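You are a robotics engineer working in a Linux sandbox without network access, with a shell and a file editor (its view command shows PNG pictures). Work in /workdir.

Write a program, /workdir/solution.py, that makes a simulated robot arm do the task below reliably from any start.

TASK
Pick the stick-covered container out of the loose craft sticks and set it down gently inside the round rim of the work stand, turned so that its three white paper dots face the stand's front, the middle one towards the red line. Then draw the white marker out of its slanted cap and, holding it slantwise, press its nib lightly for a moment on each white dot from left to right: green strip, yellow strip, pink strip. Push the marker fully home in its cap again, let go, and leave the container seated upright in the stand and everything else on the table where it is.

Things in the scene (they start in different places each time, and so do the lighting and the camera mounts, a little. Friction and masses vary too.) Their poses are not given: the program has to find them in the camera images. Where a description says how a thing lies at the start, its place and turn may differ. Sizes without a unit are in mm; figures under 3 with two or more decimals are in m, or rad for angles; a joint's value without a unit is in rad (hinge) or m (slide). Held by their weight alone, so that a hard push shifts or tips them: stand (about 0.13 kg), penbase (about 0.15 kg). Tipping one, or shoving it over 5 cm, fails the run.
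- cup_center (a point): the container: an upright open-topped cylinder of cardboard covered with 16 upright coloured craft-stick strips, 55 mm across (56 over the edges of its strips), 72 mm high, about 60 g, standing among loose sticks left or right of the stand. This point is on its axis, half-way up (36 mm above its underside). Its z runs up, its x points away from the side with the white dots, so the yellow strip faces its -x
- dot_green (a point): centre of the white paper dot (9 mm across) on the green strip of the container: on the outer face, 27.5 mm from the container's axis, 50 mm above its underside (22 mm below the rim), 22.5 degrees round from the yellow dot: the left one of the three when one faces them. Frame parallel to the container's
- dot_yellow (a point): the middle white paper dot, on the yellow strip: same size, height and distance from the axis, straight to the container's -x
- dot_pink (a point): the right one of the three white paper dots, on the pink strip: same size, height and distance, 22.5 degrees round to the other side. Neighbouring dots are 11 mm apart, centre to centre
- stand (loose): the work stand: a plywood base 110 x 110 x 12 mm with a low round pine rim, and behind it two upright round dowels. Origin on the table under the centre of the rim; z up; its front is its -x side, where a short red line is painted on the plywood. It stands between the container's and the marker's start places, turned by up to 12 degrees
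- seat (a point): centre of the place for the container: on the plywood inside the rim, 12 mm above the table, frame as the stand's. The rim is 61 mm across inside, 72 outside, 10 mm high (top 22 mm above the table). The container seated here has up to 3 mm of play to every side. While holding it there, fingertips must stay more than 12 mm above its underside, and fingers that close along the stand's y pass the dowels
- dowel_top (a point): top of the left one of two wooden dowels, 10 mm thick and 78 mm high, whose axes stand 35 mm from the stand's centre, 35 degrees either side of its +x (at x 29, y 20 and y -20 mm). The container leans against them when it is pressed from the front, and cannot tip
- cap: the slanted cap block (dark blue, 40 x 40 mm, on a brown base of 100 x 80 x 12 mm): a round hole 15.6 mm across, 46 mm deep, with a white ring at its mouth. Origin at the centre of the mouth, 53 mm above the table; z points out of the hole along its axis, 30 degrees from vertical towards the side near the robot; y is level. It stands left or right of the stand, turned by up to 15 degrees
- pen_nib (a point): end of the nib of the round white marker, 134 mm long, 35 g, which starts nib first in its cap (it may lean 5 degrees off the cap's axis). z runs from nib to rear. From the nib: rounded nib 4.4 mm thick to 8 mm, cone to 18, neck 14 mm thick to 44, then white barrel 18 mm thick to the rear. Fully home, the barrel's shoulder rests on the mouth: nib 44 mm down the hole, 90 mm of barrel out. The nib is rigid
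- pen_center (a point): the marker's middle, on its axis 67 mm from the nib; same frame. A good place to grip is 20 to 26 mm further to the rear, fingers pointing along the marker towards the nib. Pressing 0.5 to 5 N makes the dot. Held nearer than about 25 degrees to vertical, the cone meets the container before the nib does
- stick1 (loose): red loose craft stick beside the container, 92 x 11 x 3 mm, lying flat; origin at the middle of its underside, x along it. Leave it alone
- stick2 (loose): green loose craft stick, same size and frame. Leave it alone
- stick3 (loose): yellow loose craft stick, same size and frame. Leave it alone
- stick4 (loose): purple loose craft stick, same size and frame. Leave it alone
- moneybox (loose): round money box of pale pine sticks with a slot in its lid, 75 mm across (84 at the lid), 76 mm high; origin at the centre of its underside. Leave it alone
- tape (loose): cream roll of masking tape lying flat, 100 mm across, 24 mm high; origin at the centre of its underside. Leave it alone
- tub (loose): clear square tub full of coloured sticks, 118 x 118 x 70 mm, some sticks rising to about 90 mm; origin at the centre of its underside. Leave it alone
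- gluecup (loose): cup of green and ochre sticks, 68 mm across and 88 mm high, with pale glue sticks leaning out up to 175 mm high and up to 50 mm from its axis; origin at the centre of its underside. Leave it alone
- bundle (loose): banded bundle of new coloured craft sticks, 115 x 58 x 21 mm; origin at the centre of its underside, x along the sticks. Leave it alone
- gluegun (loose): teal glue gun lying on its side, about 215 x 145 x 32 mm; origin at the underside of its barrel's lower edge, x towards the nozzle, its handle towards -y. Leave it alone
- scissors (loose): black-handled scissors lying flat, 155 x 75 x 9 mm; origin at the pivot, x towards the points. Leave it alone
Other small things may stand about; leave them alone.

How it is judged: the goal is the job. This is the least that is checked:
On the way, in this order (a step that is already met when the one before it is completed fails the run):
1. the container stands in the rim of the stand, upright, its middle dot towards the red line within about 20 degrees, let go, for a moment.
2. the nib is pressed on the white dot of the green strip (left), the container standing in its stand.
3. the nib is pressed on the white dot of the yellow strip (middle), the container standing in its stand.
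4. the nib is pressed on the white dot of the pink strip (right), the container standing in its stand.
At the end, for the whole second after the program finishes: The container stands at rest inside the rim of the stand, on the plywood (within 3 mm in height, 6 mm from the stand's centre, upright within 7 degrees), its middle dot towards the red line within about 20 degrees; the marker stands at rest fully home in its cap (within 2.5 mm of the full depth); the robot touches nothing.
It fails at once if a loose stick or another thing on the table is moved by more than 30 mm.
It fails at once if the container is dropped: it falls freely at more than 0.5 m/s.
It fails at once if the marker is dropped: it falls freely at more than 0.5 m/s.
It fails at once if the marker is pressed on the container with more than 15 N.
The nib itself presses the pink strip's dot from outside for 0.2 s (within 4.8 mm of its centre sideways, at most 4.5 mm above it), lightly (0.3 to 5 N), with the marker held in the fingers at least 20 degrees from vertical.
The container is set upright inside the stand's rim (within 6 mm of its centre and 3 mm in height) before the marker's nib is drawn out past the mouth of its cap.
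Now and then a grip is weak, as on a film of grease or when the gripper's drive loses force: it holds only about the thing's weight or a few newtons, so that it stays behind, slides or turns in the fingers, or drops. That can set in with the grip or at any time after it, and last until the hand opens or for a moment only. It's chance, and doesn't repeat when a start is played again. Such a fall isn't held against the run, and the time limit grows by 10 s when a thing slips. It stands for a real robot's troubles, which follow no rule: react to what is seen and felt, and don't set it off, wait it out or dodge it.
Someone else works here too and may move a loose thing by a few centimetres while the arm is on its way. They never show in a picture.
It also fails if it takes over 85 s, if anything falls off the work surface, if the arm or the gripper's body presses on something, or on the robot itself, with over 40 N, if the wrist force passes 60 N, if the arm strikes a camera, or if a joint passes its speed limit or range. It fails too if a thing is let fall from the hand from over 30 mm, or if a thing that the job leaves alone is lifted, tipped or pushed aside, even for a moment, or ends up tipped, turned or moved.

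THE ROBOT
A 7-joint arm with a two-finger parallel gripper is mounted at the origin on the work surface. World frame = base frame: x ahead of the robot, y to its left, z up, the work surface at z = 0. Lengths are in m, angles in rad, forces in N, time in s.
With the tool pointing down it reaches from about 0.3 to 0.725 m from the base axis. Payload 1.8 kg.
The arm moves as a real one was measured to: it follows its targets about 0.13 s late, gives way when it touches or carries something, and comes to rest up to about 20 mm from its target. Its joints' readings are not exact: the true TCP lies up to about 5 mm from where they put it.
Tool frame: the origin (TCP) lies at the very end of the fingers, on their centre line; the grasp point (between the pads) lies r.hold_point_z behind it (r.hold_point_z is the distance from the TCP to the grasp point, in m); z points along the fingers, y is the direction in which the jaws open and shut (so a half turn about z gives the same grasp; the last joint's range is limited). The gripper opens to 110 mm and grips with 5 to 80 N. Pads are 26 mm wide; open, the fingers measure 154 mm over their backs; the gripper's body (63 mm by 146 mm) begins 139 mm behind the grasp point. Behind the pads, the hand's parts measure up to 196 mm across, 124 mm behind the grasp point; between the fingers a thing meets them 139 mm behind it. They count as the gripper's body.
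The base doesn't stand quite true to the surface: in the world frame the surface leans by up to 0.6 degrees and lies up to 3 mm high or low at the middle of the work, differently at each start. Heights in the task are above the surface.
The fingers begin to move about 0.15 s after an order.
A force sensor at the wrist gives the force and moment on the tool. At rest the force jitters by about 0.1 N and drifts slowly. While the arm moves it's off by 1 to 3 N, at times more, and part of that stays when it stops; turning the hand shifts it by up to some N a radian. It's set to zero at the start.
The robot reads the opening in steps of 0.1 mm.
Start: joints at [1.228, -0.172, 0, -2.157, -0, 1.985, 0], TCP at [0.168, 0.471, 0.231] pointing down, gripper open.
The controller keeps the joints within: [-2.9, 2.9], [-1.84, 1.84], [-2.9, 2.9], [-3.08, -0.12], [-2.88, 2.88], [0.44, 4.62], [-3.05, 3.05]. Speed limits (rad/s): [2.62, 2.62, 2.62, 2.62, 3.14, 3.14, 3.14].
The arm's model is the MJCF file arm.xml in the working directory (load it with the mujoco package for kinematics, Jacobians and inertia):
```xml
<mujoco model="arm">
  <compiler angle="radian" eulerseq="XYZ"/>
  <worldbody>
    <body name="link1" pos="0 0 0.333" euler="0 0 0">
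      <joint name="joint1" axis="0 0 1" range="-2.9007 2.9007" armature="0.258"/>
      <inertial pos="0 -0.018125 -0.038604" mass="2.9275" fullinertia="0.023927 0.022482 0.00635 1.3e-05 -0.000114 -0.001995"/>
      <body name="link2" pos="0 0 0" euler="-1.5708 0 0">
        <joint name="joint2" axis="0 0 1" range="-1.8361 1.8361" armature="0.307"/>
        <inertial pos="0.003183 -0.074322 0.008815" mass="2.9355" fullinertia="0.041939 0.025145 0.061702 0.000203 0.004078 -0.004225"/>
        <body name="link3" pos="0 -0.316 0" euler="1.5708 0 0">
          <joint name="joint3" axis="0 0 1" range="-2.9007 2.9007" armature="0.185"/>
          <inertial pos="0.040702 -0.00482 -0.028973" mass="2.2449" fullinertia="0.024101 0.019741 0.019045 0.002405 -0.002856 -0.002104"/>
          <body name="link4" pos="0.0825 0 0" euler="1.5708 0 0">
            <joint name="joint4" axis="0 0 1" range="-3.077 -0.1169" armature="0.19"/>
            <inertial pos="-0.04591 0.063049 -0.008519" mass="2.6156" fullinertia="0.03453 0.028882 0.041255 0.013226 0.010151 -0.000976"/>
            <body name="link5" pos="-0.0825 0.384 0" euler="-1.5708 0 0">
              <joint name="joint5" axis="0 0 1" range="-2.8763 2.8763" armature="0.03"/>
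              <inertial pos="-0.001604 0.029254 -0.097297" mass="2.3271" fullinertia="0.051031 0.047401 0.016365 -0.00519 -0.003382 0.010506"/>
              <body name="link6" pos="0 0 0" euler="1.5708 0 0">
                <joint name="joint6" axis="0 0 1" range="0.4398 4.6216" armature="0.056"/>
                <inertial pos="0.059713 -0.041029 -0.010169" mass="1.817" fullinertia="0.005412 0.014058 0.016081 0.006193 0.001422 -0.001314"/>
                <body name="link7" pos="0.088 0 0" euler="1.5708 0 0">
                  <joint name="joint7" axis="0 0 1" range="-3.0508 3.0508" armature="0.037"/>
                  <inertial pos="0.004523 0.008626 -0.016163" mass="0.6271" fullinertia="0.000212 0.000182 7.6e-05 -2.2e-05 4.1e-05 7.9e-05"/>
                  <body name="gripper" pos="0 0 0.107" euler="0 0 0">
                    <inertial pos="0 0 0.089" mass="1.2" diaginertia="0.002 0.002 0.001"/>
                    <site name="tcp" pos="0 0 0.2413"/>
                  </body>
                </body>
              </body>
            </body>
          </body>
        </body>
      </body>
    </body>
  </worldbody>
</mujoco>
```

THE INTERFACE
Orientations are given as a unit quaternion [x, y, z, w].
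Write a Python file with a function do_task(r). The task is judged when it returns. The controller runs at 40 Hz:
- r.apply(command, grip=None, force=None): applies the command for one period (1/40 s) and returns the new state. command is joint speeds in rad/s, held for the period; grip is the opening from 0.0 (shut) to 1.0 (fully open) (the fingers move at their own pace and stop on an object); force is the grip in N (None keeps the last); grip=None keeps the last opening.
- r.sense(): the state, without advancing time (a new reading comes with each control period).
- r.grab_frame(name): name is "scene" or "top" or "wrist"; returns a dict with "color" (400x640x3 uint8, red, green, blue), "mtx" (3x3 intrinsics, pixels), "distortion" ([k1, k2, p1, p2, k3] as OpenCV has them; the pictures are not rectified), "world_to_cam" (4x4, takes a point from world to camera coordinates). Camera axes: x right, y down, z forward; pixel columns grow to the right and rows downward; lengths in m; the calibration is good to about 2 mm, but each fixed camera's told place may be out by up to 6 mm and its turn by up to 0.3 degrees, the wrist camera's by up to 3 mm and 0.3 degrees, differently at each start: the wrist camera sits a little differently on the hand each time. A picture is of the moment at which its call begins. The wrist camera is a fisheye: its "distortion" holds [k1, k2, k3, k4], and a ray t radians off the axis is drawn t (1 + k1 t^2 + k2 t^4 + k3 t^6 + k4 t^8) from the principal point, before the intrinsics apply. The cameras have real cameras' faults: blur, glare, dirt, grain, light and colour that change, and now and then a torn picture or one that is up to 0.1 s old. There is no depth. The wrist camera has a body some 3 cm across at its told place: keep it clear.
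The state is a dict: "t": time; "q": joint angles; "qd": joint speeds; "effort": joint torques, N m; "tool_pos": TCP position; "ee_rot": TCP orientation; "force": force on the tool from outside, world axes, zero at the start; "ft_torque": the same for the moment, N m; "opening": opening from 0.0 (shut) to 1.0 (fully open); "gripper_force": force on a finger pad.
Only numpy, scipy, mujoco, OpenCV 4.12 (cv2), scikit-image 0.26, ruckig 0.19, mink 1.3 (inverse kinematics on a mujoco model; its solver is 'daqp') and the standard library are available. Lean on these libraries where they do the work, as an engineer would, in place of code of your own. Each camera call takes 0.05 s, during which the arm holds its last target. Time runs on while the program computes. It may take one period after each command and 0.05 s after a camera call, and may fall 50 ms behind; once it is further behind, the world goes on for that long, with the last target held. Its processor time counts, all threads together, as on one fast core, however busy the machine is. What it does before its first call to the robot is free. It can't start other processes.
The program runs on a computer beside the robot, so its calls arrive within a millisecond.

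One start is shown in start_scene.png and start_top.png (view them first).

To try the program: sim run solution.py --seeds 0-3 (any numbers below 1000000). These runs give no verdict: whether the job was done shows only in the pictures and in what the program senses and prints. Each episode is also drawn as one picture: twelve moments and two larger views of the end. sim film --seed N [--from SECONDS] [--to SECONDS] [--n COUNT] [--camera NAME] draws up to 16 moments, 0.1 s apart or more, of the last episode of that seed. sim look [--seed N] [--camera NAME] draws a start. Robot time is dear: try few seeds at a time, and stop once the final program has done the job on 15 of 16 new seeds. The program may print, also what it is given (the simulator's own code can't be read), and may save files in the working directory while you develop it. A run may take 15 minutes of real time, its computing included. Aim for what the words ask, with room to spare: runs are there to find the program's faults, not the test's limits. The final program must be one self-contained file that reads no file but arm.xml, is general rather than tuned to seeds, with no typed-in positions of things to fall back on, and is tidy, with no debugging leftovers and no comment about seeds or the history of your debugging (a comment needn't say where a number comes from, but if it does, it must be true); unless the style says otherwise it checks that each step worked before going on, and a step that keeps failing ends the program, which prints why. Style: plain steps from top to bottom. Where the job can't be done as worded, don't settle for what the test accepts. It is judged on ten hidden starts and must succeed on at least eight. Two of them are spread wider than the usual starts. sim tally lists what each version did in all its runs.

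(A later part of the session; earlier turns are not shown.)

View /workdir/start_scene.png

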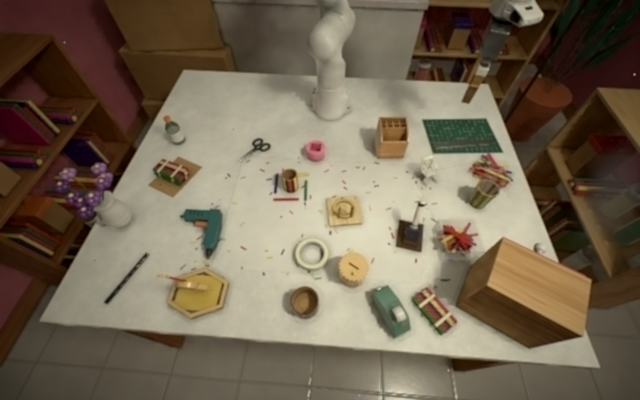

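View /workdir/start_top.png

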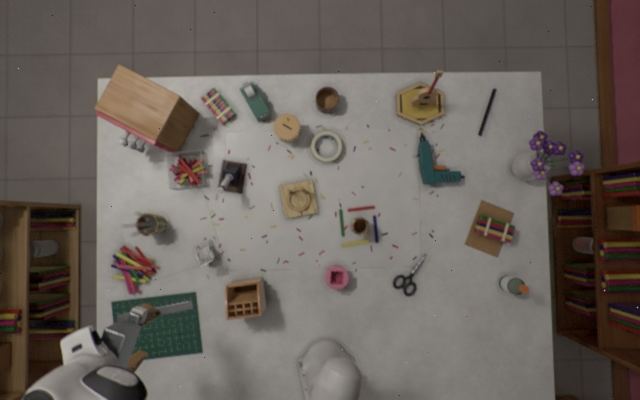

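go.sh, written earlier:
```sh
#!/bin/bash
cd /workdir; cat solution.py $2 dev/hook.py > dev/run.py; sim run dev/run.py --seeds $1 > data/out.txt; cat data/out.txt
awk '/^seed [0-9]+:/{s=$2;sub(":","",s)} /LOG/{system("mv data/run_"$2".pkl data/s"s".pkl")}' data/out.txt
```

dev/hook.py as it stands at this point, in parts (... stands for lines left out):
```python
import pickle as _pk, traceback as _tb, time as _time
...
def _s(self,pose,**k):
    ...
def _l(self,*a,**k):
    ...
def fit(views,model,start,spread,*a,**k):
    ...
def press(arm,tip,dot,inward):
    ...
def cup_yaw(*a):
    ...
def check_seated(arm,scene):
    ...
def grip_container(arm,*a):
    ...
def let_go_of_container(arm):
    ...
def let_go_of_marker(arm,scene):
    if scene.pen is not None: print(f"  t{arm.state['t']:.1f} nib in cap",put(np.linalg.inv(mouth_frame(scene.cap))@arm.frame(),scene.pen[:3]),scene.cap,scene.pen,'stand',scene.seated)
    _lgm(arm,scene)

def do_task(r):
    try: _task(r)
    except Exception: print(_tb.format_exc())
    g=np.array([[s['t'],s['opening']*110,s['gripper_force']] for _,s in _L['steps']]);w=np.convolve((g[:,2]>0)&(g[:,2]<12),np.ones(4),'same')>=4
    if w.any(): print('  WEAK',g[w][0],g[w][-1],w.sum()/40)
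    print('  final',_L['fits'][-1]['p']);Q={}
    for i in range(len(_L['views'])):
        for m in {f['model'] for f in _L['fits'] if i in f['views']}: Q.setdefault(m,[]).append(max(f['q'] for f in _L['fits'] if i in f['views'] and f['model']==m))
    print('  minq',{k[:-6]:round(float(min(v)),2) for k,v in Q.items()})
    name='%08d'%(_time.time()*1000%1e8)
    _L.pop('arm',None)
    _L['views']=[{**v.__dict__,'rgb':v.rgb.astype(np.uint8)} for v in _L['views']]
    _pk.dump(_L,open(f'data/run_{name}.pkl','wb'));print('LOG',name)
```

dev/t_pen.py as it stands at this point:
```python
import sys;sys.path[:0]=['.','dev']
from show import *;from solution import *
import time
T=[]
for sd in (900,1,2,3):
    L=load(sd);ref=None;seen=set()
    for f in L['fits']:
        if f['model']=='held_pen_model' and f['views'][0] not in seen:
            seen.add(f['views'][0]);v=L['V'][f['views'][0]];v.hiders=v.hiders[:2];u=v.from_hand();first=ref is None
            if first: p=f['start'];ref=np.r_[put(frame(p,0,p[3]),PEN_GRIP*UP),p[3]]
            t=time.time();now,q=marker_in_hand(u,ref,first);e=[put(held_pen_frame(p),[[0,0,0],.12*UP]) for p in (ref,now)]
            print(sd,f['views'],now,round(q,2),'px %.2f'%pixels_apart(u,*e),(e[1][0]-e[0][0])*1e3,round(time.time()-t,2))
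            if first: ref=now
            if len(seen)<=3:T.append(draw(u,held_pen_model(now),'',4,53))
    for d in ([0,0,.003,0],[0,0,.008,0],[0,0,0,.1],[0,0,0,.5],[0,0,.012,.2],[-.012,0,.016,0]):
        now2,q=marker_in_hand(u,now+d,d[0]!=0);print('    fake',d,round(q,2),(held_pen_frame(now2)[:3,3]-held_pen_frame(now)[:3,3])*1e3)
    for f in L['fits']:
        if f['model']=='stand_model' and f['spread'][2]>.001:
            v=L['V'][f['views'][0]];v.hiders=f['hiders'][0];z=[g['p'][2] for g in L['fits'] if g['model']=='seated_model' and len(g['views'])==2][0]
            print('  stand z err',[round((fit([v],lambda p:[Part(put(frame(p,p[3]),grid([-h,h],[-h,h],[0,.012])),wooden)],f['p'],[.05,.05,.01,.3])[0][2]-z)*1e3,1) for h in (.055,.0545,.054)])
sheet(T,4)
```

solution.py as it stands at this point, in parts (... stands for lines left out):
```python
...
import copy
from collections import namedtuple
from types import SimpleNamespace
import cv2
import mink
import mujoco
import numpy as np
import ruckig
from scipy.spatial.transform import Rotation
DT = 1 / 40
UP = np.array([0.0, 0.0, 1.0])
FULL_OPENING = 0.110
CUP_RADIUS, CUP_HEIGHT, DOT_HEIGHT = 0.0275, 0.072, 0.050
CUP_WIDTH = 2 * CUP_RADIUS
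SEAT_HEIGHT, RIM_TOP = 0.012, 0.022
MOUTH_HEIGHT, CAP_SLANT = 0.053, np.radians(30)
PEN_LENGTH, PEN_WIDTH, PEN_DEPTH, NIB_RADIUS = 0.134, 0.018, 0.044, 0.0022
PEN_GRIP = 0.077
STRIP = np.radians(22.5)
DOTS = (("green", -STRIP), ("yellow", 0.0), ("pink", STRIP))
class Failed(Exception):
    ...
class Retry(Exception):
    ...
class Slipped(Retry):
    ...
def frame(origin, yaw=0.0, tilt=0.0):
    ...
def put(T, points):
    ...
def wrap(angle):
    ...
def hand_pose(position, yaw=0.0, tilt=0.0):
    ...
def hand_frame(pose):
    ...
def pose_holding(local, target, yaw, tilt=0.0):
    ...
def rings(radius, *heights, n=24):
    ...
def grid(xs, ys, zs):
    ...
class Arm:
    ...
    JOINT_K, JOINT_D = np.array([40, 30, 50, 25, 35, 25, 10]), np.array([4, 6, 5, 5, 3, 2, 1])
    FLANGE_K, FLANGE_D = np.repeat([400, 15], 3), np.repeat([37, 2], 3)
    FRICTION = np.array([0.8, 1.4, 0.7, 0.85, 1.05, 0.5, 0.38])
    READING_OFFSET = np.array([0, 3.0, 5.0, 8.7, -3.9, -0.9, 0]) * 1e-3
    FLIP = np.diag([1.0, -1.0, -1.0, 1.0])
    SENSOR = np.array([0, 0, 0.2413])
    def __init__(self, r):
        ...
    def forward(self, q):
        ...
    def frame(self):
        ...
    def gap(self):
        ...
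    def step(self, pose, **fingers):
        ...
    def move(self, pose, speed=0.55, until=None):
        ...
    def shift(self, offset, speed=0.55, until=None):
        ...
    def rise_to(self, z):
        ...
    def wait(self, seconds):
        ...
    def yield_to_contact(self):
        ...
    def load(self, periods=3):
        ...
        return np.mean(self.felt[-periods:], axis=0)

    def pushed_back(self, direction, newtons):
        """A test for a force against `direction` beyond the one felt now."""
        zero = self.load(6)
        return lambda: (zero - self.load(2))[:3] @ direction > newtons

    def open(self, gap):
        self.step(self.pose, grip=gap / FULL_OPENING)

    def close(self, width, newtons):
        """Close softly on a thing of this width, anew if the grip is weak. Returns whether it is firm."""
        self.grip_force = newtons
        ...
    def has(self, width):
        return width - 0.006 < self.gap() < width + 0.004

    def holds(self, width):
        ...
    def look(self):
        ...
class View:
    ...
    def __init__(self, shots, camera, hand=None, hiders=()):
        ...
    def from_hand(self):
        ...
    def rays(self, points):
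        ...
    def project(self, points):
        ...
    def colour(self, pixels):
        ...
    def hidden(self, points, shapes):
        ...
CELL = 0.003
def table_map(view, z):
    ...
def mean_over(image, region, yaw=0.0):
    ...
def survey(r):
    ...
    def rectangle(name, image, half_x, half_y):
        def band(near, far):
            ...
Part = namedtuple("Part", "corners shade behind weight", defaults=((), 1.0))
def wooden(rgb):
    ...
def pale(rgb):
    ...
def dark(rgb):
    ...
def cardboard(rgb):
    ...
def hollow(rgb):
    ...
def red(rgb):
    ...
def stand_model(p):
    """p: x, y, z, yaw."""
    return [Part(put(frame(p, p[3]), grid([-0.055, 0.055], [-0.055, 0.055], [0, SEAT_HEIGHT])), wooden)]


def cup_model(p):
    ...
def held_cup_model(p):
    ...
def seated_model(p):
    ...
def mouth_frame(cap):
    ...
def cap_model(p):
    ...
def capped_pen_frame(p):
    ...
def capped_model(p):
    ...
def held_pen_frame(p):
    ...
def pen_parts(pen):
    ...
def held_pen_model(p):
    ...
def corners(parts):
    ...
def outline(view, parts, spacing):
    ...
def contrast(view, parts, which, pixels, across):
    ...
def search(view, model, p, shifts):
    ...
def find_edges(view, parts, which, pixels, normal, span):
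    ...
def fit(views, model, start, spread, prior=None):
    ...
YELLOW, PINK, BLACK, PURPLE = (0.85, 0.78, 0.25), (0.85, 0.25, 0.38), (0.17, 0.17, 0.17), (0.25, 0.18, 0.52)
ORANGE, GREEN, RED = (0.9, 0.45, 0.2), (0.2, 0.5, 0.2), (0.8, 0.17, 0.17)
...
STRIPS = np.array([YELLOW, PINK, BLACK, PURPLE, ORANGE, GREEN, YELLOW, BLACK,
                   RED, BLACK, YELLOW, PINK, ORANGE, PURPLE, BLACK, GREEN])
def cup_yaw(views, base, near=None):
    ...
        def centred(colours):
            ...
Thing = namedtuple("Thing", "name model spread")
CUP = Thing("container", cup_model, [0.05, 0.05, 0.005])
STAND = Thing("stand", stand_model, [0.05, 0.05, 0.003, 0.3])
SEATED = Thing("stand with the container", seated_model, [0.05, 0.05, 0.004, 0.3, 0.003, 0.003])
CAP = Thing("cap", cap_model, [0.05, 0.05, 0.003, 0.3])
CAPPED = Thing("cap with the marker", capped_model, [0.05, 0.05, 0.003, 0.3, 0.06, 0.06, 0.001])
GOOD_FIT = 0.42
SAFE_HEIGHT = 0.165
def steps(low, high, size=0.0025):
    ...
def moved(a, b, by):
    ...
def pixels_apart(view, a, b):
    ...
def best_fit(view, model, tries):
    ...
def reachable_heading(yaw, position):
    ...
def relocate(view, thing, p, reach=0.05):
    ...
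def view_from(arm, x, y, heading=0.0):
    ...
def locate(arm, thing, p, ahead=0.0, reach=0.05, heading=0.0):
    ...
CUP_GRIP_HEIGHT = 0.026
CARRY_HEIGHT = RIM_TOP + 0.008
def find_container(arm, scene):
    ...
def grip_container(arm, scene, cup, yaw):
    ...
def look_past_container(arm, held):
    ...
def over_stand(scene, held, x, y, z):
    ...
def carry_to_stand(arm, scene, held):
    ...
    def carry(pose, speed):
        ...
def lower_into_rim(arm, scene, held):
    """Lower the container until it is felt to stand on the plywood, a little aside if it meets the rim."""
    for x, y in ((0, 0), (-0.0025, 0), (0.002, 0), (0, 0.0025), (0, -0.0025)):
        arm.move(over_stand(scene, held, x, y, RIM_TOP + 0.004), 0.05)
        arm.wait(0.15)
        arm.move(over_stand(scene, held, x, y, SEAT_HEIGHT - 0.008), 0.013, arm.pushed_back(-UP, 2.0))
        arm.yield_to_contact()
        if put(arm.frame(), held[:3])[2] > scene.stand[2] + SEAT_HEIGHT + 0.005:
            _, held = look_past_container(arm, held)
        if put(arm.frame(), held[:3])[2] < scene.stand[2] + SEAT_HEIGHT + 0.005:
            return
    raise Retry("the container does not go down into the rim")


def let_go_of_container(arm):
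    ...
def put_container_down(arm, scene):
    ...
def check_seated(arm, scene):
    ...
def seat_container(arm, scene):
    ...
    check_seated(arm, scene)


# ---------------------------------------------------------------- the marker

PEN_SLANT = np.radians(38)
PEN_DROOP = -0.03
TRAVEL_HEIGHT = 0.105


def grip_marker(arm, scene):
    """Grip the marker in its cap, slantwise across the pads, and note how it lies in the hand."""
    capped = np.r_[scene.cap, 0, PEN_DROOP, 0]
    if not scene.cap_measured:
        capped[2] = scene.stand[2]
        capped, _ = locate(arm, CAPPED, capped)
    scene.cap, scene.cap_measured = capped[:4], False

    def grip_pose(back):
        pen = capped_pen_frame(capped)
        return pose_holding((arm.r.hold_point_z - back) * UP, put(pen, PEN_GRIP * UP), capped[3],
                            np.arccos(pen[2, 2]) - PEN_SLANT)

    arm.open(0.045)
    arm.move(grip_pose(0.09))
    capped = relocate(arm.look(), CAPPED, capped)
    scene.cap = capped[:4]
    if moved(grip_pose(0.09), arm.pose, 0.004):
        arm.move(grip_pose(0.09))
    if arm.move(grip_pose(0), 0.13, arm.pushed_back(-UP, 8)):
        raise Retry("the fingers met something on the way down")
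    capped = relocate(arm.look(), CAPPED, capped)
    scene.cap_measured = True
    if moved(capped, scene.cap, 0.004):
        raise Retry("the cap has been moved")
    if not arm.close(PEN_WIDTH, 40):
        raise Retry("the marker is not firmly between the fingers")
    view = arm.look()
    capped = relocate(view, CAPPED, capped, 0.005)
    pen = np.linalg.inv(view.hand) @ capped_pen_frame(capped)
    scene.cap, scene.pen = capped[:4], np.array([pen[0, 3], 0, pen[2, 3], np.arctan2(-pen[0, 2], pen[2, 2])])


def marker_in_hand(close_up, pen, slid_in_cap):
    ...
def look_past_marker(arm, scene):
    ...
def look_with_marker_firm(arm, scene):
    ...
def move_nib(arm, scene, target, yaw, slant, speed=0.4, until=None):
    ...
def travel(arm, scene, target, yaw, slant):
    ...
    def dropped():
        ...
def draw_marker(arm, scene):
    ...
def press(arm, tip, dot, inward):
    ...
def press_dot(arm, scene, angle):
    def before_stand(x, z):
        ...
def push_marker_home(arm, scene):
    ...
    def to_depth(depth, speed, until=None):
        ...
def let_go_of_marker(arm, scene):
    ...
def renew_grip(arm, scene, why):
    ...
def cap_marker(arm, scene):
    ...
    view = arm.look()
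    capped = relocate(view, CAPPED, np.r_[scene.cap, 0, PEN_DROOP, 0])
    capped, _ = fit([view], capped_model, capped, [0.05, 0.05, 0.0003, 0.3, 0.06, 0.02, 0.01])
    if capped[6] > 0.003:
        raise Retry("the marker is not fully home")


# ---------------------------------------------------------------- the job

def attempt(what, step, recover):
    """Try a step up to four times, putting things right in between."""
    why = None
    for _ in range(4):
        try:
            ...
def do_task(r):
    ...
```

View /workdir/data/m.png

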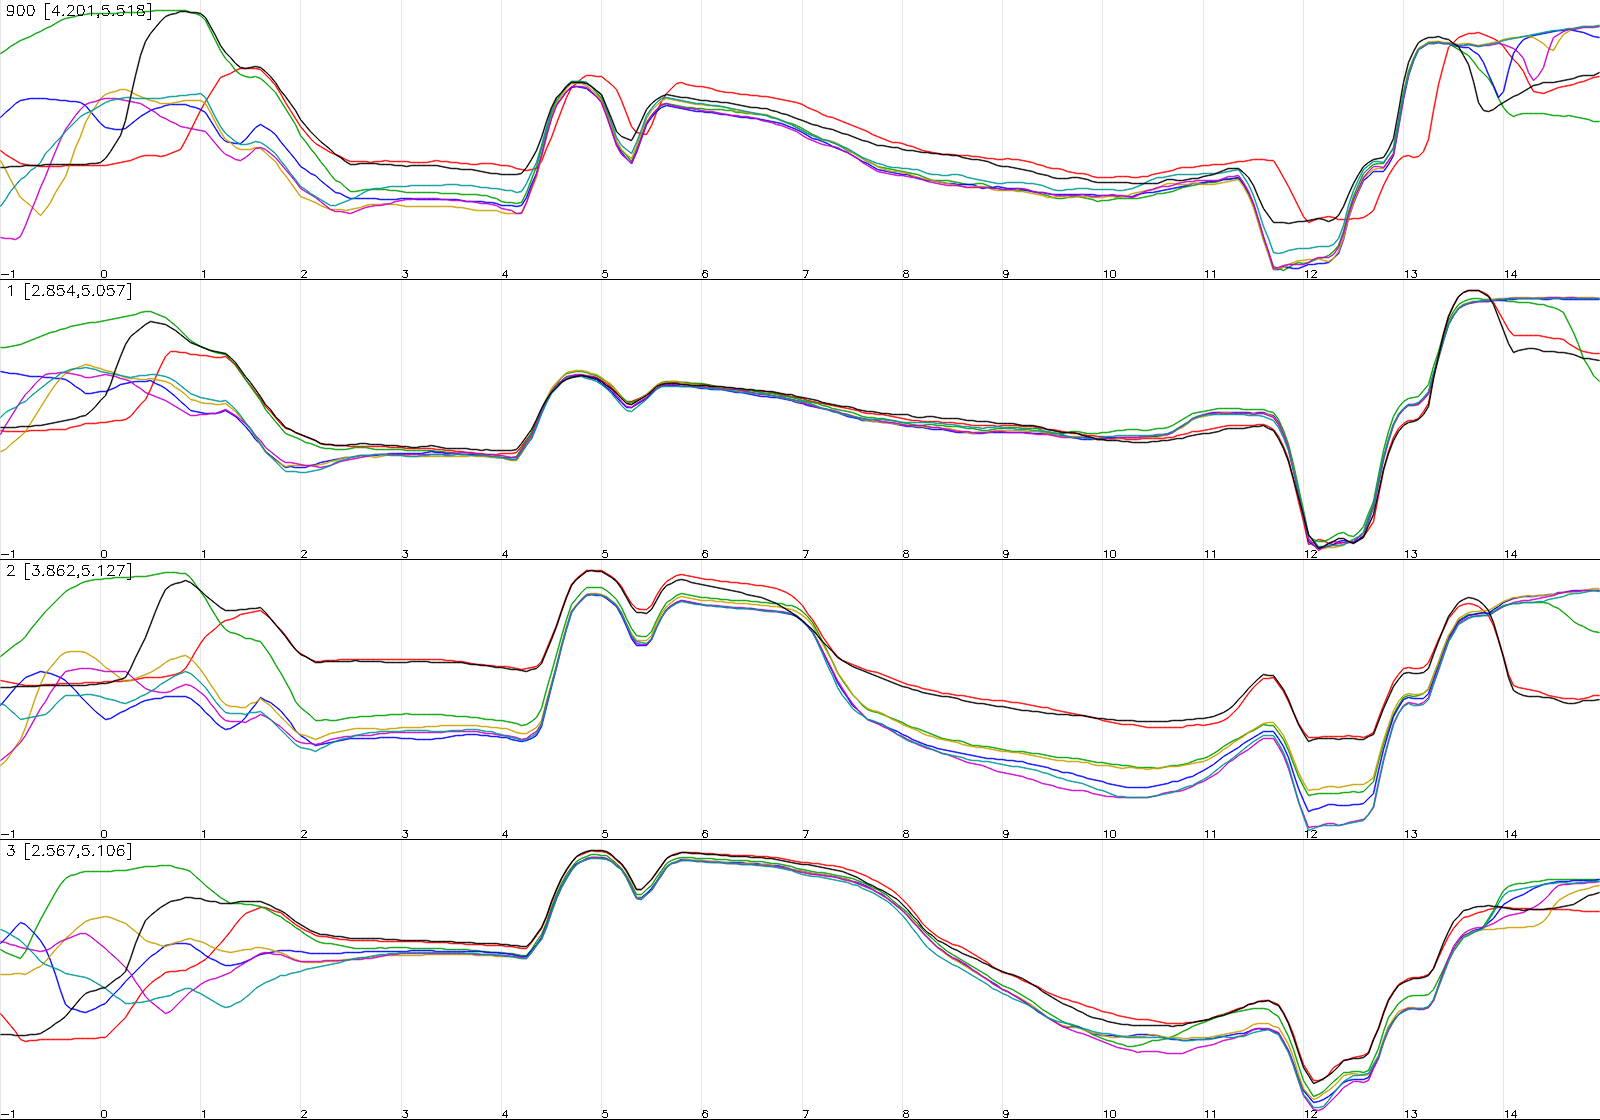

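```bash
cd /workdir; python - <<'E'
exec(open('dev/ed.py').read())
rep("grid([-0.055, 0.055], [-0.055, 0.055], [0, SEAT_HEIGHT])","grid([-0.0545, 0.0545], [-0.0545, 0.0545], [0, SEAT_HEIGHT])")
rep("width - 0.006 < self.gap()","width - 0.008 < self.gap()")
rep('''    def open(self, gap):''','''    def feeler(self, point, direction):
        """A reading of the force against `direction` at a point in the hand, beyond the one felt now.

        It comes from the wrist's moment, which is far steadier than its force.
        """
        lever, zero = np.cross(self.frame()[:3, :3] @ (self.SENSOR - point), direction), self.load(8)
        return lambda: (self.load(2) - zero)[3:] @ lever / (lever @ lever)

    def open(self, gap):''')
between('def grip_marker','# ---------------------------------------------------------------- the job','''def nib_in_hand(scene):
    return held_pen_frame(scene.pen)[:3, 3]


def grip_marker(arm, scene):
    """Grip the marker in its cap, slantwise across the pads, and note how it lies in the hand."""
    capped = np.r_[scene.cap, 0, PEN_DROOP, 0]
    if not scene.cap_measured:
        capped[2] = scene.stand[2]
        capped, _ = locate(arm, CAPPED, capped)
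    scene.cap, scene.cap_measured = capped[:4], False

    def grip_pose(back):
        pen = capped_pen_frame(capped)
        return pose_holding((arm.r.hold_point_z - back) * UP, put(pen, PEN_GRIP * UP), capped[3],
                            np.arccos(pen[2, 2]) - PEN_SLANT)

    arm.open(0.045)
    arm.move(grip_pose(0.09))
    capped = relocate(arm.look(), CAPPED, capped)
    scene.cap = capped[:4]
    if moved(grip_pose(0.09), arm.pose, 0.004):
        arm.move(grip_pose(0.09))
    if arm.move(grip_pose(0), 0.13, arm.pushed_back(-UP, 8)):
        raise Retry("the fingers met something on the way down")
    capped = relocate(arm.look(), CAPPED, capped)
    scene.cap_measured = True
    if moved(capped, scene.cap, 0.004):
        raise Retry("the cap has been moved")
    if not arm.close(PEN_WIDTH, 40):
        raise Retry("the marker is not firmly between the fingers")
    view = arm.look()
    capped = relocate(view, CAPPED, capped, 0.005)
    pen = np.linalg.inv(view.hand) @ capped_pen_frame(capped)
    scene.cap = capped[:4]
    scene.pen = np.r_[put(pen, PEN_GRIP * UP) * [1, 0, 1], np.arctan2(-pen[0, 2], pen[2, 2])]


def ridge(poses, heights):
    """Points on the side of the held marker that faces the camera, for many poses at once."""
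    c, s = np.cos(poses[:, 3:]), np.sin(poses[:, 3:])
    axis, out = np.c_[-s, 0 * s, c], np.c_[c, 0 * s, s]
    return (poses[:, :3] + PEN_WIDTH / 2 * out)[:, None] + axis[:, None] * (np.array(heights) - PEN_GRIP)[:, None]


def marks_seen(close_up, poses):
    """For each pose, how clearly both the marker's shoulder and its band show where they should."""
    points = ridge(poses, [0.030, 0.036, 0.0415, 0.047, 0.0495, 0.058, 0.1155, 0.117, 0.1305, 0.121, 0.126])
    light = np.log(8 + np.mean([pale(close_up.colour(close_up.project(points + [0, y, 0])))
                                for y in (-0.0025, 0, 0.0025)], axis=0))
    neck, barrel, beside_band, band = np.split(light, [3, 6, 9], axis=1)
    return np.sqrt(np.maximum(barrel.min(1) - neck.max(1), 0) * np.maximum(beside_band.min(1) - band.max(1), 0))


def marker_in_hand(close_up, pen, just_drawn):
    """How the marker lies in the hand now, and whether that is a slip from how it lay before.

    One picture cannot tell a slide along the marker from a turn with a drop. A slide is the
    likelier while it is being drawn, and a turn after that.
    """
    drops_and_turns = grid([0], steps(-0.03, 0.002, 0.001), steps(-0.72, 0.3, 0.02))
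    slides = grid(steps(-0.01, 0.002, 0.001), [0], steps(-0.045, 0.015, 0.001)) @ held_pen_frame(pen)[:3, :3].T
    kinds = []
    for poses, spread, likelier in ((pen + np.c_[np.zeros(len(drops_and_turns)), drops_and_turns],
                                     [0.0005, 0.001, 0.005, 0.05], not just_drawn),
                                    (pen + np.c_[slides, np.zeros(len(slides))],
                                     [0.003, 0.001, 0.003, 0.003], just_drawn)):
        seen = marks_seen(close_up, poses)
        kinds.append((seen.max() * (1 if likelier else 0.6), poses[seen.argmax()], spread))
    seen, start, spread = max(kinds, key=lambda kind: kind[0])
    if seen < 0.05 or marks_seen(close_up, pen[None])[0] > 0.5 * seen:
        start = pen
        now, _ = fit([close_up], held_pen_model, pen, [0.001, 0.001, 0.0005, 0.005])
        if pixels_apart(close_up, *ridge(np.array([pen, now]), [PEN_DEPTH, 0.119])) < (1.6 if just_drawn else 0.9):
            return now if just_drawn else pen, False
    return fit([close_up], held_pen_model, start, spread)[0], True


def look_past_marker(arm, scene, just_drawn=False):
    """A view with the marker in the hand, and whether it has slipped there. Notes how it lies now."""
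    view = arm.look()
    if not arm.has(PEN_WIDTH):
        raise Slipped("the marker has left the fingers")
    scene.pen, slipped = marker_in_hand(view.from_hand(), scene.pen, just_drawn)
    view.hiders += [put(view.hand, part.corners) for part in held_pen_model(scene.pen)[1:4:2]]
    return view, slipped


def look_with_marker_firm(arm, scene, just_drawn=False):
    view, slipped = look_past_marker(arm, scene, just_drawn)
    if slipped:
        raise Slipped("the marker has slipped")
    return view


def move_nib(arm, scene, target, yaw, slant, speed=0.4, until=None):
    """Bring the nib to the target, the marker at this slant from the vertical."""
    return arm.move(pose_holding(nib_in_hand(scene), target, yaw, slant - scene.pen[3]), speed, until)


def travel(arm, scene, target, yaw, slant):
    """Take the nib over the top of everything to a target."""
    def dropped():
        return not arm.has(PEN_WIDTH)

    rise = max(scene.stand[2] + TRAVEL_HEIGHT - 0.01 - put(arm.frame(), nib_in_hand(scene))[2], 0)
    if arm.shift(rise * UP, 0.4, dropped) or move_nib(arm, scene, target, yaw, slant, until=dropped):
        raise Slipped("the marker has left the fingers")


def draw_marker(arm, scene):
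    grip_marker(arm, scene)
    arm.shift(mouth_frame(scene.cap)[:3, 2] * (PEN_DEPTH + HOVER), 0.09)
    look_with_marker_firm(arm, scene, just_drawn=True)


def press(arm, tip, dot, inward):
    """Press the nib's ball on the dot for a moment. Returns whether the force was felt and held."""
    force, felt = arm.feeler(tip, inward), []
    while len(felt) < 160 and (put(arm.frame(), tip) - dot) @ inward < 0.009:
        felt.append(force())
        # The light stand slides before the force gets large: then a weaker, longer press has to do.
        if len(felt) > 30 and (min(felt[-15:]) > 0.52 or min(felt[-28:]) > 0.35):
            return True
        speed = np.clip((1.0 - felt[-1]) * 0.007, -0.004, 0.007)
        # Bearing down a little, as a hand does, keeps the stand from sliding so soon.
        sink = 0.6 * (felt[-1] > 0.2 and speed > 0 and put(hand_frame(arm.pose), tip)[2] > dot[2] - 0.001)
        arm.step(arm.pose + np.r_[speed * DT * (inward - sink * UP), 0, 0])
    return False


def press_dot(arm, scene, angle):
    def before_stand(x, z):
        return put(frame(scene.seated, scene.seated[3]), [-x, 0, z])

    if scene.pen is None:
        draw_marker(arm, scene)
    if not arm.holds(PEN_WIDTH):
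        raise Slipped("the grip on the marker has gone weak")
    if moved(put(arm.frame(), nib_in_hand(scene)), scene.seated, 0.06):
        travel(arm, scene, before_stand(0.06, TRAVEL_HEIGHT), scene.seated[3], scene.pen[3])
        scene.seated = relocate(look_with_marker_firm(arm, scene), SEATED, scene.seated)
        move_nib(arm, scene, before_stand(0.042, 0.065), scene.seated[3], scene.pen[3], 0.2)
        scene.seated = relocate(look_with_marker_firm(arm, scene), SEATED, scene.seated)

    seated, tip = scene.seated, put(held_pen_frame(scene.pen), NIB_RADIUS * UP)
    inward = frame(np.zeros(3), seated[3] + scene.dots_turn + angle)[:3, 0]
    dot = seated[:3] + np.r_[seated[4:], SEAT_HEIGHT + DOT_HEIGHT] - (CUP_RADIUS + NIB_RADIUS) * inward
    arm.move(pose_holding(tip, dot - 0.004 * inward + 0.0005 * UP, seated[3]), 0.1)
    arm.wait(0.35)
    pressed = press(arm, tip, dot, inward)
    arm.move(pose_holding(tip, dot - 0.009 * inward, seated[3]), 0.1)
    scene.seated = relocate(look_with_marker_firm(arm, scene), SEATED, seated)
    if not pressed or moved(scene.seated, seated, 0.008):
        raise Retry("the nib was not felt on the dot")


def centre_in_hole(arm, scene, across):
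    """With the marker's cone in the hole, feel for the walls on either side and go midway."""
    walls = []
    for direction in (across, -across):
        arm.wait(0.3)
        force = arm.feeler(nib_in_hand(scene), direction)
        arm.shift(0.009 * direction, 0.007, lambda: force() > 0.4)
        walls.append(arm.frame()[:3, 3] @ across)
        arm.shift(-0.001 * direction, 0.02)
    arm.shift((np.mean(walls) - arm.pose[:3] @ across) * across, 0.02)


def push_marker_home(arm, scene):
    """Bring the marker in the hand back into its cap, push it home and let go."""
    def to_height(height, speed):
        move_nib(arm, scene, put(mouth_frame(scene.cap), height * UP), scene.cap[3], CAP_SLANT, speed)

    def depth():
        return -put(np.linalg.inv(mouth_frame(scene.cap)) @ arm.frame(), nib_in_hand(scene))[2]

    def push_to(goal, speed, newtons):
        inward = -mouth_frame(scene.cap)[:3, 2]
        arm.wait(0.15)
        stopped = arm.shift((goal - depth()) * inward, speed, arm.pushed_back(inward, newtons))
        if stopped:
            arm.yield_to_contact()
        return stopped

    travel(arm, scene, put(mouth_frame(scene.cap), HOVER * UP), scene.cap[3], CAP_SLANT)
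    for _ in range(3):
        view, slipped = look_past_marker(arm, scene)
        expected, scene.cap = scene.cap, relocate(view, CAP, scene.cap)
        if not slipped and not moved(scene.cap, expected, 0.003):
            break
        to_height(HOVER, 0.2)
    to_height(0.008, 0.14)

    x, y, outward = mouth_frame(scene.cap)[:3, :3].T
    for across in (x, y, x, None):
        if not push_to(PEN_DEPTH - 0.006, 0.035, 3.5):
            push_to(PEN_DEPTH + 0.008, 0.01, 2.2)
        if depth() > 0.03:
            return let_go_of_marker(arm, scene)
        if across is None or depth() < 0.004:
            break
        arm.shift(0.003 * outward, 0.03)
        centre_in_hole(arm, scene, across)
    if depth() < 0.004:
        # The nib met the block's face, which shows where along the camera's line of sight it is.
        sight = nib_in_hand(scene) - arm.mount[:3, 3]
        scene.pen[:3] += sight * depth() / (arm.frame()[:3, :3] @ sight @ outward)
    arm.shift(outward * (depth() + HOVER), 0.07)
    raise Retry("the marker does not go into its cap")


def let_go_of_marker(arm, scene):
    scene.pen = None
    arm.open(0.045)
    arm.wait(0.35)
    arm.shift(0.075 * UP, 0.2)


def renew_grip(arm, scene, why):
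    """After a failed try: a marker that has slipped goes back into its cap, to be gripped anew."""
    if scene.pen is None or not arm.has(PEN_WIDTH):
        let_go_of_marker(arm, scene)
    elif isinstance(why, Slipped):
        push_marker_home(arm, scene)


def cap_marker(arm, scene):
    if scene.pen is None:
        draw_marker(arm, scene)
    push_marker_home(arm, scene)
    view = arm.look()
    capped = relocate(view, CAPPED, np.r_[scene.cap, 0, PEN_DROOP, 0])
    capped, _ = fit([view], capped_model, capped, [0.05, 0.05, 0.0003, 0.3, 0.06, 0.02, 0.01])
    if capped[6] > 0.003:
        raise Retry("the marker is not fully home")


''')
rep("TRAVEL_HEIGHT = 0.105\n","TRAVEL_HEIGHT = 0.105\nHOVER = 0.052\n")
rep("SEAT_HEIGHT + 0.005:\n            _,","SEAT_HEIGHT + 0.006:\n            _,");rep("SEAT_HEIGHT + 0.005:\n            return","SEAT_HEIGHT + 0.006:\n            return")
save()
h=open('dev/hook.py').read()
h=h.replace("scene.pen[:3])","nib_in_hand(scene))").replace("np.ones(4),'same')>=4","np.ones(5),'same')>=5").replace("g[:,2]>0)","g[:,2]>0.1)")
open('dev/hook.py','w').write(h)
t=open('dev/t_pen.py').read()
t=t[:t.index("    for f in L['fits']:\n        if f['model']=='stand")]
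t=t.replace("pixels_apart(u,*e)","pixels_apart(u,*ridge(np.array([ref,fit([u],held_pen_model,ref,[.001,.001,.0005,.005])[0]]),[.044,.119]))").replace("round(q,2),'px","q,marks_seen(u,ref[None]),'px").replace("round(q,2)","q").replace("if first: ref=now","ref=now").replace("([0,0,.003,0]","([0,0,.002,0],[0,0,0,.03],[0,0,.004,0]")
open('dev/t_pen.py','w').write(t)
E
python dev/t_pen.py
```

```text
900 [15] [-0.001   0.0002  0.0178  0.6697] False [0.3277] px 0.31 [-0.5566  0.1616 -0.3916] 0.08
900 [16] [-0.0011  0.0002  0.0138  0.6175] True [0.] px 1.17 [-3.3004  0.0481 -6.4561] 0.07
900 [17] [-0.0011  0.0002  0.0138  0.6175] False [0.4514] px 0.07 [0. 0. 0.] 0.07
900 [18] [-0.0011  0.0002  0.0138  0.6175] False [0.466] px 0.09 [0. 0. 0.] 0.07
900 [19] [-0.0011  0.0002  0.0138  0.6175] False [0.4434] px 0.07 [0. 0. 0.] 0.07
900 [20] [-0.0011  0.0002  0.0138  0.6175] False [0.4141] px 0.11 [0. 0. 0.] 0.07
900 [21] [-0.0011  0.0002  0.0138  0.6175] False [0.3056] px 0.15 [0. 0. 0.] 0.07
900 [22] [-0.0011  0.0002  0.0138  0.6175] False [0.2863] px 0.10 [0. 0. 0.] 0.07
900 [23] [-0.0011  0.0002  0.0138  0.6175] False [0.2918] px 0.10 [0. 0. 0.] 0.07
900 [24] [-0.0011  0.0002  0.0138  0.6175] False [0.2991] px 0.14 [0. 0. 0.] 0.07
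    fake [0, 0, 0.002, 0] False [0. 0. 2.]
    fake [0, 0, 0, 0.03] False [1.8631 0.     1.3655]
    fake [0, 0, 0.004, 0] True [-0.0635  0.0954 -0.1709]
    fake [0, 0, 0.008, 0] True [-0.0635  0.0954 -0.1709]
    fake [0, 0, 0, 0.1] True [-0.0635  0.0954 -0.1709]
    fake [0, 0, 0, 0.5] True [-0.0635  0.0954 -0.1709]
    fake [0, 0, 0.012, 0.2] True [-0.0635  0.0954 -0.1709]
    fake [-0.012, 0, 0.016, 0] True [0.1182 0.0504 0.0566]
1 [15] [-0.0005  0.0002  0.0191  0.6474] False [0.7215] px 0.17 [ 0.019   0.1679 -0.066 ] 0.07
1 [16] [-0.0005  0.0002  0.0191  0.6474] False [0.7602] px 0.05 [0. 0. 0.] 0.06
1 [17] [-0.0005  0.0002  0.0191  0.6474] False [0.7711] px 0.09 [0. 0. 0.] 0.07
1 [18] [-0.0005  0.0002  0.0191  0.6474] False [0.7904] px 0.06 [0. 0. 0.] 0.06
1 [19] [-0.0005  0.0002  0.0191  0.6474] False [0.7647] px 0.14 [0. 0. 0.] 0.07
1 [20] [-0.0005  0.0002  0.0191  0.6474] False [0.7548] px 0.10 [0. 0. 0.] 0.07
1 [21] [-0.0005  0.0002  0.0191  0.6474] False [0.6981] px 0.07 [0. 0. 0.] 0.07
    fake [0, 0, 0.002, 0] False [0. 0. 2.]
    fake [0, 0, 0, 0.03] False [1.8214 0.     1.4206]
    fake [0, 0, 0.004, 0] True [ 0.2642  0.0422 -0.2084]
    fake [0, 0, 0.008, 0] True [ 0.2642  0.0422 -0.2084]
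    fake [0, 0, 0, 0.1] True [ 0.2642  0.0422 -0.2084]
    fake [0, 0, 0, 0.5] True [ 0.2642  0.0422 -0.2084]
    fake [0, 0, 0.012, 0.2] True [ 0.2642  0.0422 -0.2084]
    fake [-0.012, 0, 0.016, 0] True [-0.0327  0.0235 -0.246 ]
2 [15] [-0.001  -0.0004  0.0182  0.6691] False [0.3078] px 0.52 [-0.7211 -0.4307 -0.3219] 0.07
2 [16] [-0.001  -0.0004  0.0182  0.6691] False [0.421] px 0.13 [0. 0. 0.] 0.07
2 [17] [-0.001  -0.0004  0.0182  0.6691] False [0.4681] px 0.13 [0. 0. 0.] 0.07
2 [18] [-0.001  -0.0004  0.0182  0.6691] False [0.4208] px 0.20 [0. 0. 0.] 0.07
2 [19] [-0.001  -0.0004  0.0182  0.6691] False [0.4894] px 0.22 [0. 0. 0.] 0.07
2 [20] [-0.001  -0.0004  0.0182  0.6691] False [0.4959] px 0.16 [0. 0. 0.] 0.07
2 [21] [-0.001  -0.0004  0.0182  0.6691] False [0.3484] px 0.17 [0. 0. 0.] 0.07
    fake [0, 0, 0.002, 0] False [0. 0. 2.]
    fake [0, 0, 0, 0.03] False [1.7902 0.     1.4598]
    fake [0, 0, 0.004, 0] True [-1.6915 -0.0279 -0.8403]
    fake [0, 0, 0.008, 0] True [-1.6915 -0.0279 -0.8403]
    fake [0, 0, 0, 0.1] True [-1.6915 -0.0279 -0.8403]
    fake [0, 0, 0, 0.5] True [-1.6915 -0.0279 -0.8403]
    fake [0, 0, 0.012, 0.2] True [-1.6915 -0.0279 -0.8403]
    fake [-0.012, 0, 0.016, 0] True [-1.4425 -0.1916 -2.6558]
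3 [15] [-0.0005  0.0004  0.0184  0.6612] False [0.6469] px 0.45 [-0.6067  0.3749 -0.3609] 0.08
3 [16] [-0.0005  0.0004  0.0184  0.6612] False [0.6866] px 0.21 [0. 0. 0.] 0.08
3 [17] [-0.0005  0.0004  0.0184  0.6612] False [0.6168] px 0.22 [0. 0. 0.] 0.08
3 [18] [-0.0005  0.0004  0.0184  0.6612] False [0.6363] px 0.18 [0. 0. 0.] 0.07
3 [19] [-0.0005  0.0004  0.0184  0.6612] False [0.6516] px 0.19 [0. 0. 0.] 0.06
3 [20] [-0.0005  0.0004  0.0184  0.6612] False [0.5836] px 0.28 [0. 0. 0.] 0.06
3 [21] [-0.0005  0.0004  0.0184  0.6612] False [0.645] px 0.19 [0. 0. 0.] 0.06
    fake [0, 0, 0.002, 0] False [0. 0. 2.]
    fake [0, 0, 0, 0.03] False [1.8016 0.     1.4457]
    fake [0, 0, 0.004, 0] True [-1.6926 -0.0076 -0.5368]
    fake [0, 0, 0.008, 0] True [-1.6926 -0.0076 -0.5368]
    fake [0, 0, 0, 0.1] True [-1.6926 -0.0076 -0.5368]
    fake [0, 0, 0, 0.5] True [-1.6926 -0.0076 -0.5368]
    fake [0, 0, 0.012, 0.2] True [-1.6926 -0.0076 -0.5368]
    fake [-0.012, 0, 0.016, 0] True [-1.3163 -0.1124 -2.5058]
```

```bash
cd /workdir; python - <<'E'
exec(open('dev/ed.py').read())
rep('''        now, _ = fit([close_up], held_pen_model, pen, [0.001, 0.001, 0.0005, 0.005])
        if pixels_apart(close_up, *ridge(np.array([pen, now]), [PEN_DEPTH, 0.119])) < (1.6 if just_drawn else 0.9):
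            return now if just_drawn else pen, False
''','''        now, _ = fit([close_up], held_pen_model, pen, [0.002, 0.001, 0.002, 0.02])
        shift = pixels_apart(close_up, *ridge(np.array([pen, now]), [PEN_DEPTH, 0.119]))
        if just_drawn and shift < 1.7:
            return fit([close_up], held_pen_model, pen, [0.001, 0.001, 0.0005, 0.005])[0], False
        if shift < 1.0:
            return pen, False
''')
save()
E
sed -i 's/\[.001,.001,.0005,.005\]/[.002,.001,.002,.02]/' dev/t_pen.py; python dev/t_pen.py | grep -E "0.002, 0\]|0.03\]|px" | cut -c1-90 | awk '{printf "%s\n",$0}' | grep -oE "(fake.*(True|False)|px [0-9.]+)" | tr '\n' ' '
cat > dev/touch.py <<'E'

_cm=cap_marker
def cap_marker(arm,scene):
    if scene.pen is not None and not hasattr(scene,'tt'):
        scene.tt=1;S=frame(scene.seated,scene.seated[3]);tip=put(held_pen_frame(scene.pen),NIB_RADIUS*UP)
        arm.move(pose_holding(tip,put(S,[-.047,-.02,.062]),scene.seated[3]),.1)
        arm.move(pose_holding(tip,put(S,[-.047,-.02,.0215]),scene.seated[3]),.1);arm.wait(.4)
        hit=arm.shift(-.014*UP,.005,arm.pushed_back(-UP,1.0))
        print('  NIB HEIGHT ERR (true-aimed) mm',hit,round(-(put(arm.frame(),tip)[2]-NIB_RADIUS-scene.seated[2]-.012)*1e3,1))
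        arm.shift(.04*UP,.1)
    _cm(arm,scene)
E
dev/go.sh 4-9 dev/touch.py
```

```text
px 0.79 px 1.42 px 0.06 px 0.08 px 0.08 px 0.10 px 0.20 px 0.14 px 0.13 px 0.11 fake [0, 0, 0.002, 0] True fake [0, 0, 0, 0.03] False px 0.19 px 0.09 px 0.12 px 0.09 px 0.12 px 0.11 px 0.07 fake [0, 0, 0.002, 0] True fake [0, 0, 0, 0.03] False px 0.92 px 0.43 px 0.46 px 0.52 px 0.51 px 0.48 px 0.46 fake [0, 0, 0.002, 0] True fake [0, 0, 0, 0.03] False px 0.85 px 0.47 px 0.50 px 0.49 px 0.50 px 0.55 px 0.44 fake [0, 0, 0.002, 0] True fake [0, 0, 0, 0.03] False seed 4: ran (51.93 s, 0.38 s of it while the program computed)
  peaks (forces smoothed over 0.04 s; joint_speed as a share of its limit): {'wrist_N': 4.12, 'joint_speed': 0.62}
  printed:
      yaw 69 match 0.88 [ 0.6269  0.2113 -0.0023]
      t7.7 held [-0.0003  0.     -0.0261 -0.0006  0.0052] -0.0003
      down at [ 0.5172  0.0364 -0.0018]
      stand [ 0.5167  0.0363 -0.002  -0.0302]
      yaw -2 match 0.92 [0.517  0.0365 0.0113]
      t17.4 seated [ 0.5171  0.0367 -0.0007 -0.0315 -0.0001 -0.0002] -0.2
      t29.9 press True dur 1.3 f 0.59 max 0.71 touch 0.1 end 2.3 side 0.1 z -0.6
      t33.0 press True dur 1.3 f 0.58 max 0.65 touch 1.0 end 2.4 side -0.1 z -0.8
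      t36.3 press True dur 1.5 f 0.61 max 0.69 touch 2.4 end 3.2 side 0.1 z -0.5
      NIB HEIGHT ERR (true-aimed) mm False 7.1
      t49.0 nib in cap [ 0.0001 -0.0001 -0.0441] [ 0.5064 -0.2743 -0.001   0.0111] [-0.0006 -0.      0.02    0.7425] stand [ 0.5175  0.0364 -0.0007 -0.0336  0.0012 -0.0001]
    Done.
      final [ 0.5065 -0.2743 -0.001   0.0141 -0.0002 -0.0254 -0.0007]
      minq {'cup': 0.67, 'held_cup': 0.62, 'stand': 0.93, 'seated': 0.88, 'capped': 0.61, 'held_pen': 0.7, 'cap': 0.99}
    LOG 19856926
seed 5: ran (49.04 s, 0.44 s of it while the program computed)
  peaks (forces smoothed over 0.04 s; joint_speed as a share of its limit): {'wrist_N': 4.38, 'joint_speed': 0.53}
  printed:
      yaw 12 match 0.90 [ 0.4961  0.2597 -0.0015]
      t7.2 held [-0.0002  0.     -0.0264 -0.0008 -0.0155] 0.0005
      down at [ 0.6863 -0.0531 -0.004 ]
      stand [ 0.686  -0.0531 -0.0043 -0.0769]
      yaw -3 match 0.92 [ 0.6863 -0.0537  0.0081]
      t17.1 seated [ 0.6861 -0.0536 -0.0039 -0.0878  0.0002 -0.0001] 2.0
      t29.5 press True dur 1.5 f 0.75 max 0.89 touch 1.0 end 3.0 side 0.1 z -0.4
      t32.6 press True dur 1.3 f 0.76 max 0.99 touch 1.6 end 2.3 side -0.0 z -0.2
      t35.8 press True dur 1.4 f 0.81 max 0.96 touch 1.3 end 2.5 side -0.1 z -0.1
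      NIB HEIGHT ERR (true-aimed) mm True 1.2
      t46.1 nib in cap [ 0.0002 -0.0002 -0.0457] [ 0.6117 -0.2098 -0.0059 -0.1284] [-0.0008 -0.      0.0183  0.6586] stand [ 0.6873 -0.0536 -0.0039 -0.087   0.0005 -0.0004]
    Done.
      final [ 0.6146 -0.2099 -0.0059 -0.1268  0.0083 -0.0747  0.0002]
      minq {'cup': 0.66, 'held_cup': 0.69, 'stand': 0.88, 'seated': 0.84, 'capped': 0.68, 'held_pen': 0.72, 'cap': 0.99}
    LOG 19838723
seed 6: ran (65.27 s, 0.34 s of it while the program computed)
  peaks (forces smoothed over 0.04 s; joint_speed as a share of its limit): {'wrist_N': 4.52, 'joint_speed': 0.61}
  printed:
      yaw 119 match 0.81 [0.6598 0.2287 0.0028]
      t8.1 held [-0.0002  0.     -0.0262 -0.0003  0.0045] 0.0005
      down at [0.5193 0.0092 0.0028]
      stand [ 0.5189  0.0092  0.0017 -0.0403]
      yaw -2 match 0.91 [0.5195 0.0091 0.015 ]
      t18.2 seated [ 0.5189  0.0091  0.003  -0.0463  0.0006 -0.    ] 0.7
    pressing the green dot: the marker has slipped
      t34.3 nib in cap [ 0.0005 -0.0001 -0.0479] [ 0.6082 -0.2449  0.0016  0.1812] [-0.0019 -0.0002  0.0156  0.6681] stand [ 0.5189  0.0091  0.003  -0.0463  0.0006 -0.    ]
      t45.1 press True dur 1.3 f 0.65 max 0.89 touch 0.5 end 2.2 side -0.0 z -0.6
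      t48.1 press True dur 1.2 f 0.80 max 0.91 touch 0.4 end 1.1 side 0.0 z -0.3
      t51.0 press True dur 1.1 f 0.62 max 0.77 touch 0.4 end 1.0 side 0.1 z -0.1
      NIB HEIGHT ERR (true-aimed) mm True 0.9
      t62.3 nib in cap [ 0.0006 -0.0002 -0.0447] [ 0.6126 -0.2444  0.0015  0.1787] [-0.0004  0.0001  0.0197  0.6142] stand [ 0.52    0.009   0.0031 -0.0426  0.0013 -0.0002]
    Done.
      final [ 0.6144 -0.2439  0.0015  0.1743  0.0098 -0.0322 -0.0004]
      minq {'cup': 0.65, 'held_cup': 0.62, 'stand': 0.88, 'seated': 0.83, 'capped': 0.6, 'held_pen': 0.63, 'cap': 0.97}
    LOG 19891056
seed 7: ran (62.77 s, 0.34 s of it while the program computed)
  peaks (forces smoothed over 0.04 s; joint_speed as a share of its limit): {'wrist_N': 5.53, 'joint_speed': 0.65}
  printed:
      yaw 146 match 0.89 [ 0.495  -0.1669 -0.0018]
      t8.6 held [ 0.0005  0.     -0.0261 -0.0001  0.0092] -0.0009
    seating the container: the container has slipped
      down at [ 0.4566 -0.1223 -0.0067]
      yaw -7 match 0.82 [ 0.4568 -0.1225  0.0018]
      t20.7 held [ 0.      0.     -0.0262 -0.0017  0.0268] -0.0008
      down at [ 0.5298 -0.0241 -0.0002]
      stand [ 0.5296 -0.0242  0.0011 -0.1026]
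      yaw -7 match 0.91 [ 0.5299 -0.0242  0.012 ]
      t29.6 seated [ 0.5295 -0.0242  0.     -0.103   0.0004  0.    ] -1.1
    The grip is weak: gripping again.
      t43.1 press True dur 1.2 f 0.66 max 0.85 touch -0.1 end 1.8 side -0.1 z -0.5
      t46.1 press True dur 1.2 f 0.66 max 0.74 touch 0.3 end 1.4 side 0.1 z -0.6
      t49.1 press True dur 1.2 f 0.66 max 0.76 touch 0.1 end 1.2 side 0.1 z -0.2
      NIB HEIGHT ERR (true-aimed) mm True 2.0
      t59.8 nib in cap [ 0.0006  0.0001 -0.0455] [ 0.5124  0.1987  0.0007 -0.1002] [-0.0002  0.0002  0.0184  0.6651] stand [ 0.532  -0.0243  0.0001 -0.1035  0.0008 -0.0005]
    Done.
      WEAK [35.3667 16.8195  3.6566] [35.4417 16.8195  3.4145] 0.1
      final [ 0.5136  0.1991  0.0006 -0.1058 -0.0108 -0.0576  0.0001]
      minq {'cup': 0.66, 'held_cup': 0.69, 'stand': 0.95, 'seated': 0.83, 'capped': 0.71, 'held_pen': 0.75, 'cap': 0.98}
    LOG 19908050
seed 8: ran (52.81 s, 0.36 s of it while the program computed)
  peaks (forces smoothed over 0.04 s; joint_speed as a share of its limit): {'wrist_N': 4.43, 'joint_speed': 0.7}; upsets: ['stand was moved 16 mm at 3.3 s']
  printed:
      yaw -141 match 0.85 [ 0.5939  0.1422 -0.0021]
      t8.2 held [ 0.      0.     -0.0262 -0.0018 -0.0121] -0.0012
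      down at [ 0.5749 -0.0255 -0.0021]
      stand [ 0.5744 -0.0255 -0.002   0.1148]
      yaw 8 match 0.92 [ 0.5748 -0.0265  0.0111]
      t18.7 seated [ 0.5755 -0.027  -0.0009  0.1196 -0.0006  0.0005] 1.1
    The grip is weak: gripping again.
      t32.8 press True dur 1.8 f 0.63 max 0.73 touch 1.1 end 4.8 side -0.0 z -1.1
      t36.0 press True dur 1.4 f 0.63 max 0.70 touch 1.8 end 3.0 side -0.1 z -0.6
      t39.3 press True dur 1.5 f 0.62 max 0.76 touch 2.0 end 3.5 side 0.3 z -0.6
      NIB HEIGHT ERR (true-aimed) mm True 1.6
      t49.9 nib in cap [ 0.0003 -0.     -0.0456] [ 0.4541 -0.2461 -0.0017 -0.1227] [-0.0012 -0.0002  0.0184  0.6641] stand [ 0.5783 -0.0263 -0.001   0.1228 -0.0038 -0.0015]
    Done.
      WEAK [24.6    16.947   2.8843] [24.65   17.0744  2.4121] 0.075
      final [ 0.456  -0.2463 -0.0016 -0.1168 -0.0157 -0.0956  0.0008]
      minq {'cup': 0.6, 'held_cup': 0.65, 'stand': 0.83, 'seated': 0.77, 'capped': 0.65, 'held_pen': 0.77, 'cap': 0.88}
    LOG 20029535
seed 9: ran (48.98 s, 0.28 s of it while the program computed)
  peaks (forces smoothed over 0.04 s; joint_speed as a share of its limit): {'wrist_N': 3.96, 'joint_speed': 0.74}; upsets: ['stand was moved 22 mm at 9.7 s']
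  printed:
      yaw 83 match 0.92 [ 0.4869  0.3286 -0.002 ]
      t7.6 held [-0.0003  0.     -0.0263 -0.0027  0.0224] 0.0011
      down at [ 0.6655  0.0039 -0.0019]
      stand [ 0.665   0.0036 -0.0022  0.1148]
      yaw 7 match 0.94 [0.6654 0.0041 0.0107]
      t17.6 seated [ 0.6657  0.003  -0.0013  0.1121 -0.0003  0.001 ] 0.6
      t29.8 press True dur 1.5 f 0.73 max 0.88 touch 0.5 end 2.6 side 0.1 z -0.6
      t32.7 press True dur 1.1 f 0.68 max 0.85 touch 0.7 end 1.8 side -0.1 z 0.1
      t35.7 press True dur 1.2 f 0.72 max 0.84 touch 0.6 end 1.7 side 0.1 z -0.2
      NIB HEIGHT ERR (true-aimed) mm True 1.8
      t46.1 nib in cap [ 0.0005 -0.0001 -0.0449] [ 0.5957 -0.1785 -0.0017 -0.2111] [-0.0014  0.0001  0.0181  0.6531] stand [ 0.6669  0.0036 -0.0013  0.1196  0.0005  0.0007]
    Done.
      final [ 0.5975 -0.1788 -0.0017 -0.2079 -0.0173 -0.057  -0.0001]
      minq {'cup': 0.72, 'held_cup': 0.68, 'stand': 0.93, 'seated': 0.86, 'capped': 0.63, 'held_pen': 0.76, 'cap': 0.97}
    LOG 20027829
seed 4 drawn, picture: /workdir/pics/film_21_4.png
seed 5 drawn, picture: /workdir/pics/film_21_5.png
seed 6 drawn, picture: /workdir/pics/film_21_6.png
seed 7 drawn, picture: /workdir/pics/film_21_7.png
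seed 8 drawn, picture: /workdir/pics/film_21_8.png
seed 9 drawn, picture: /workdir/pics/film_21_9.png
6 run
```

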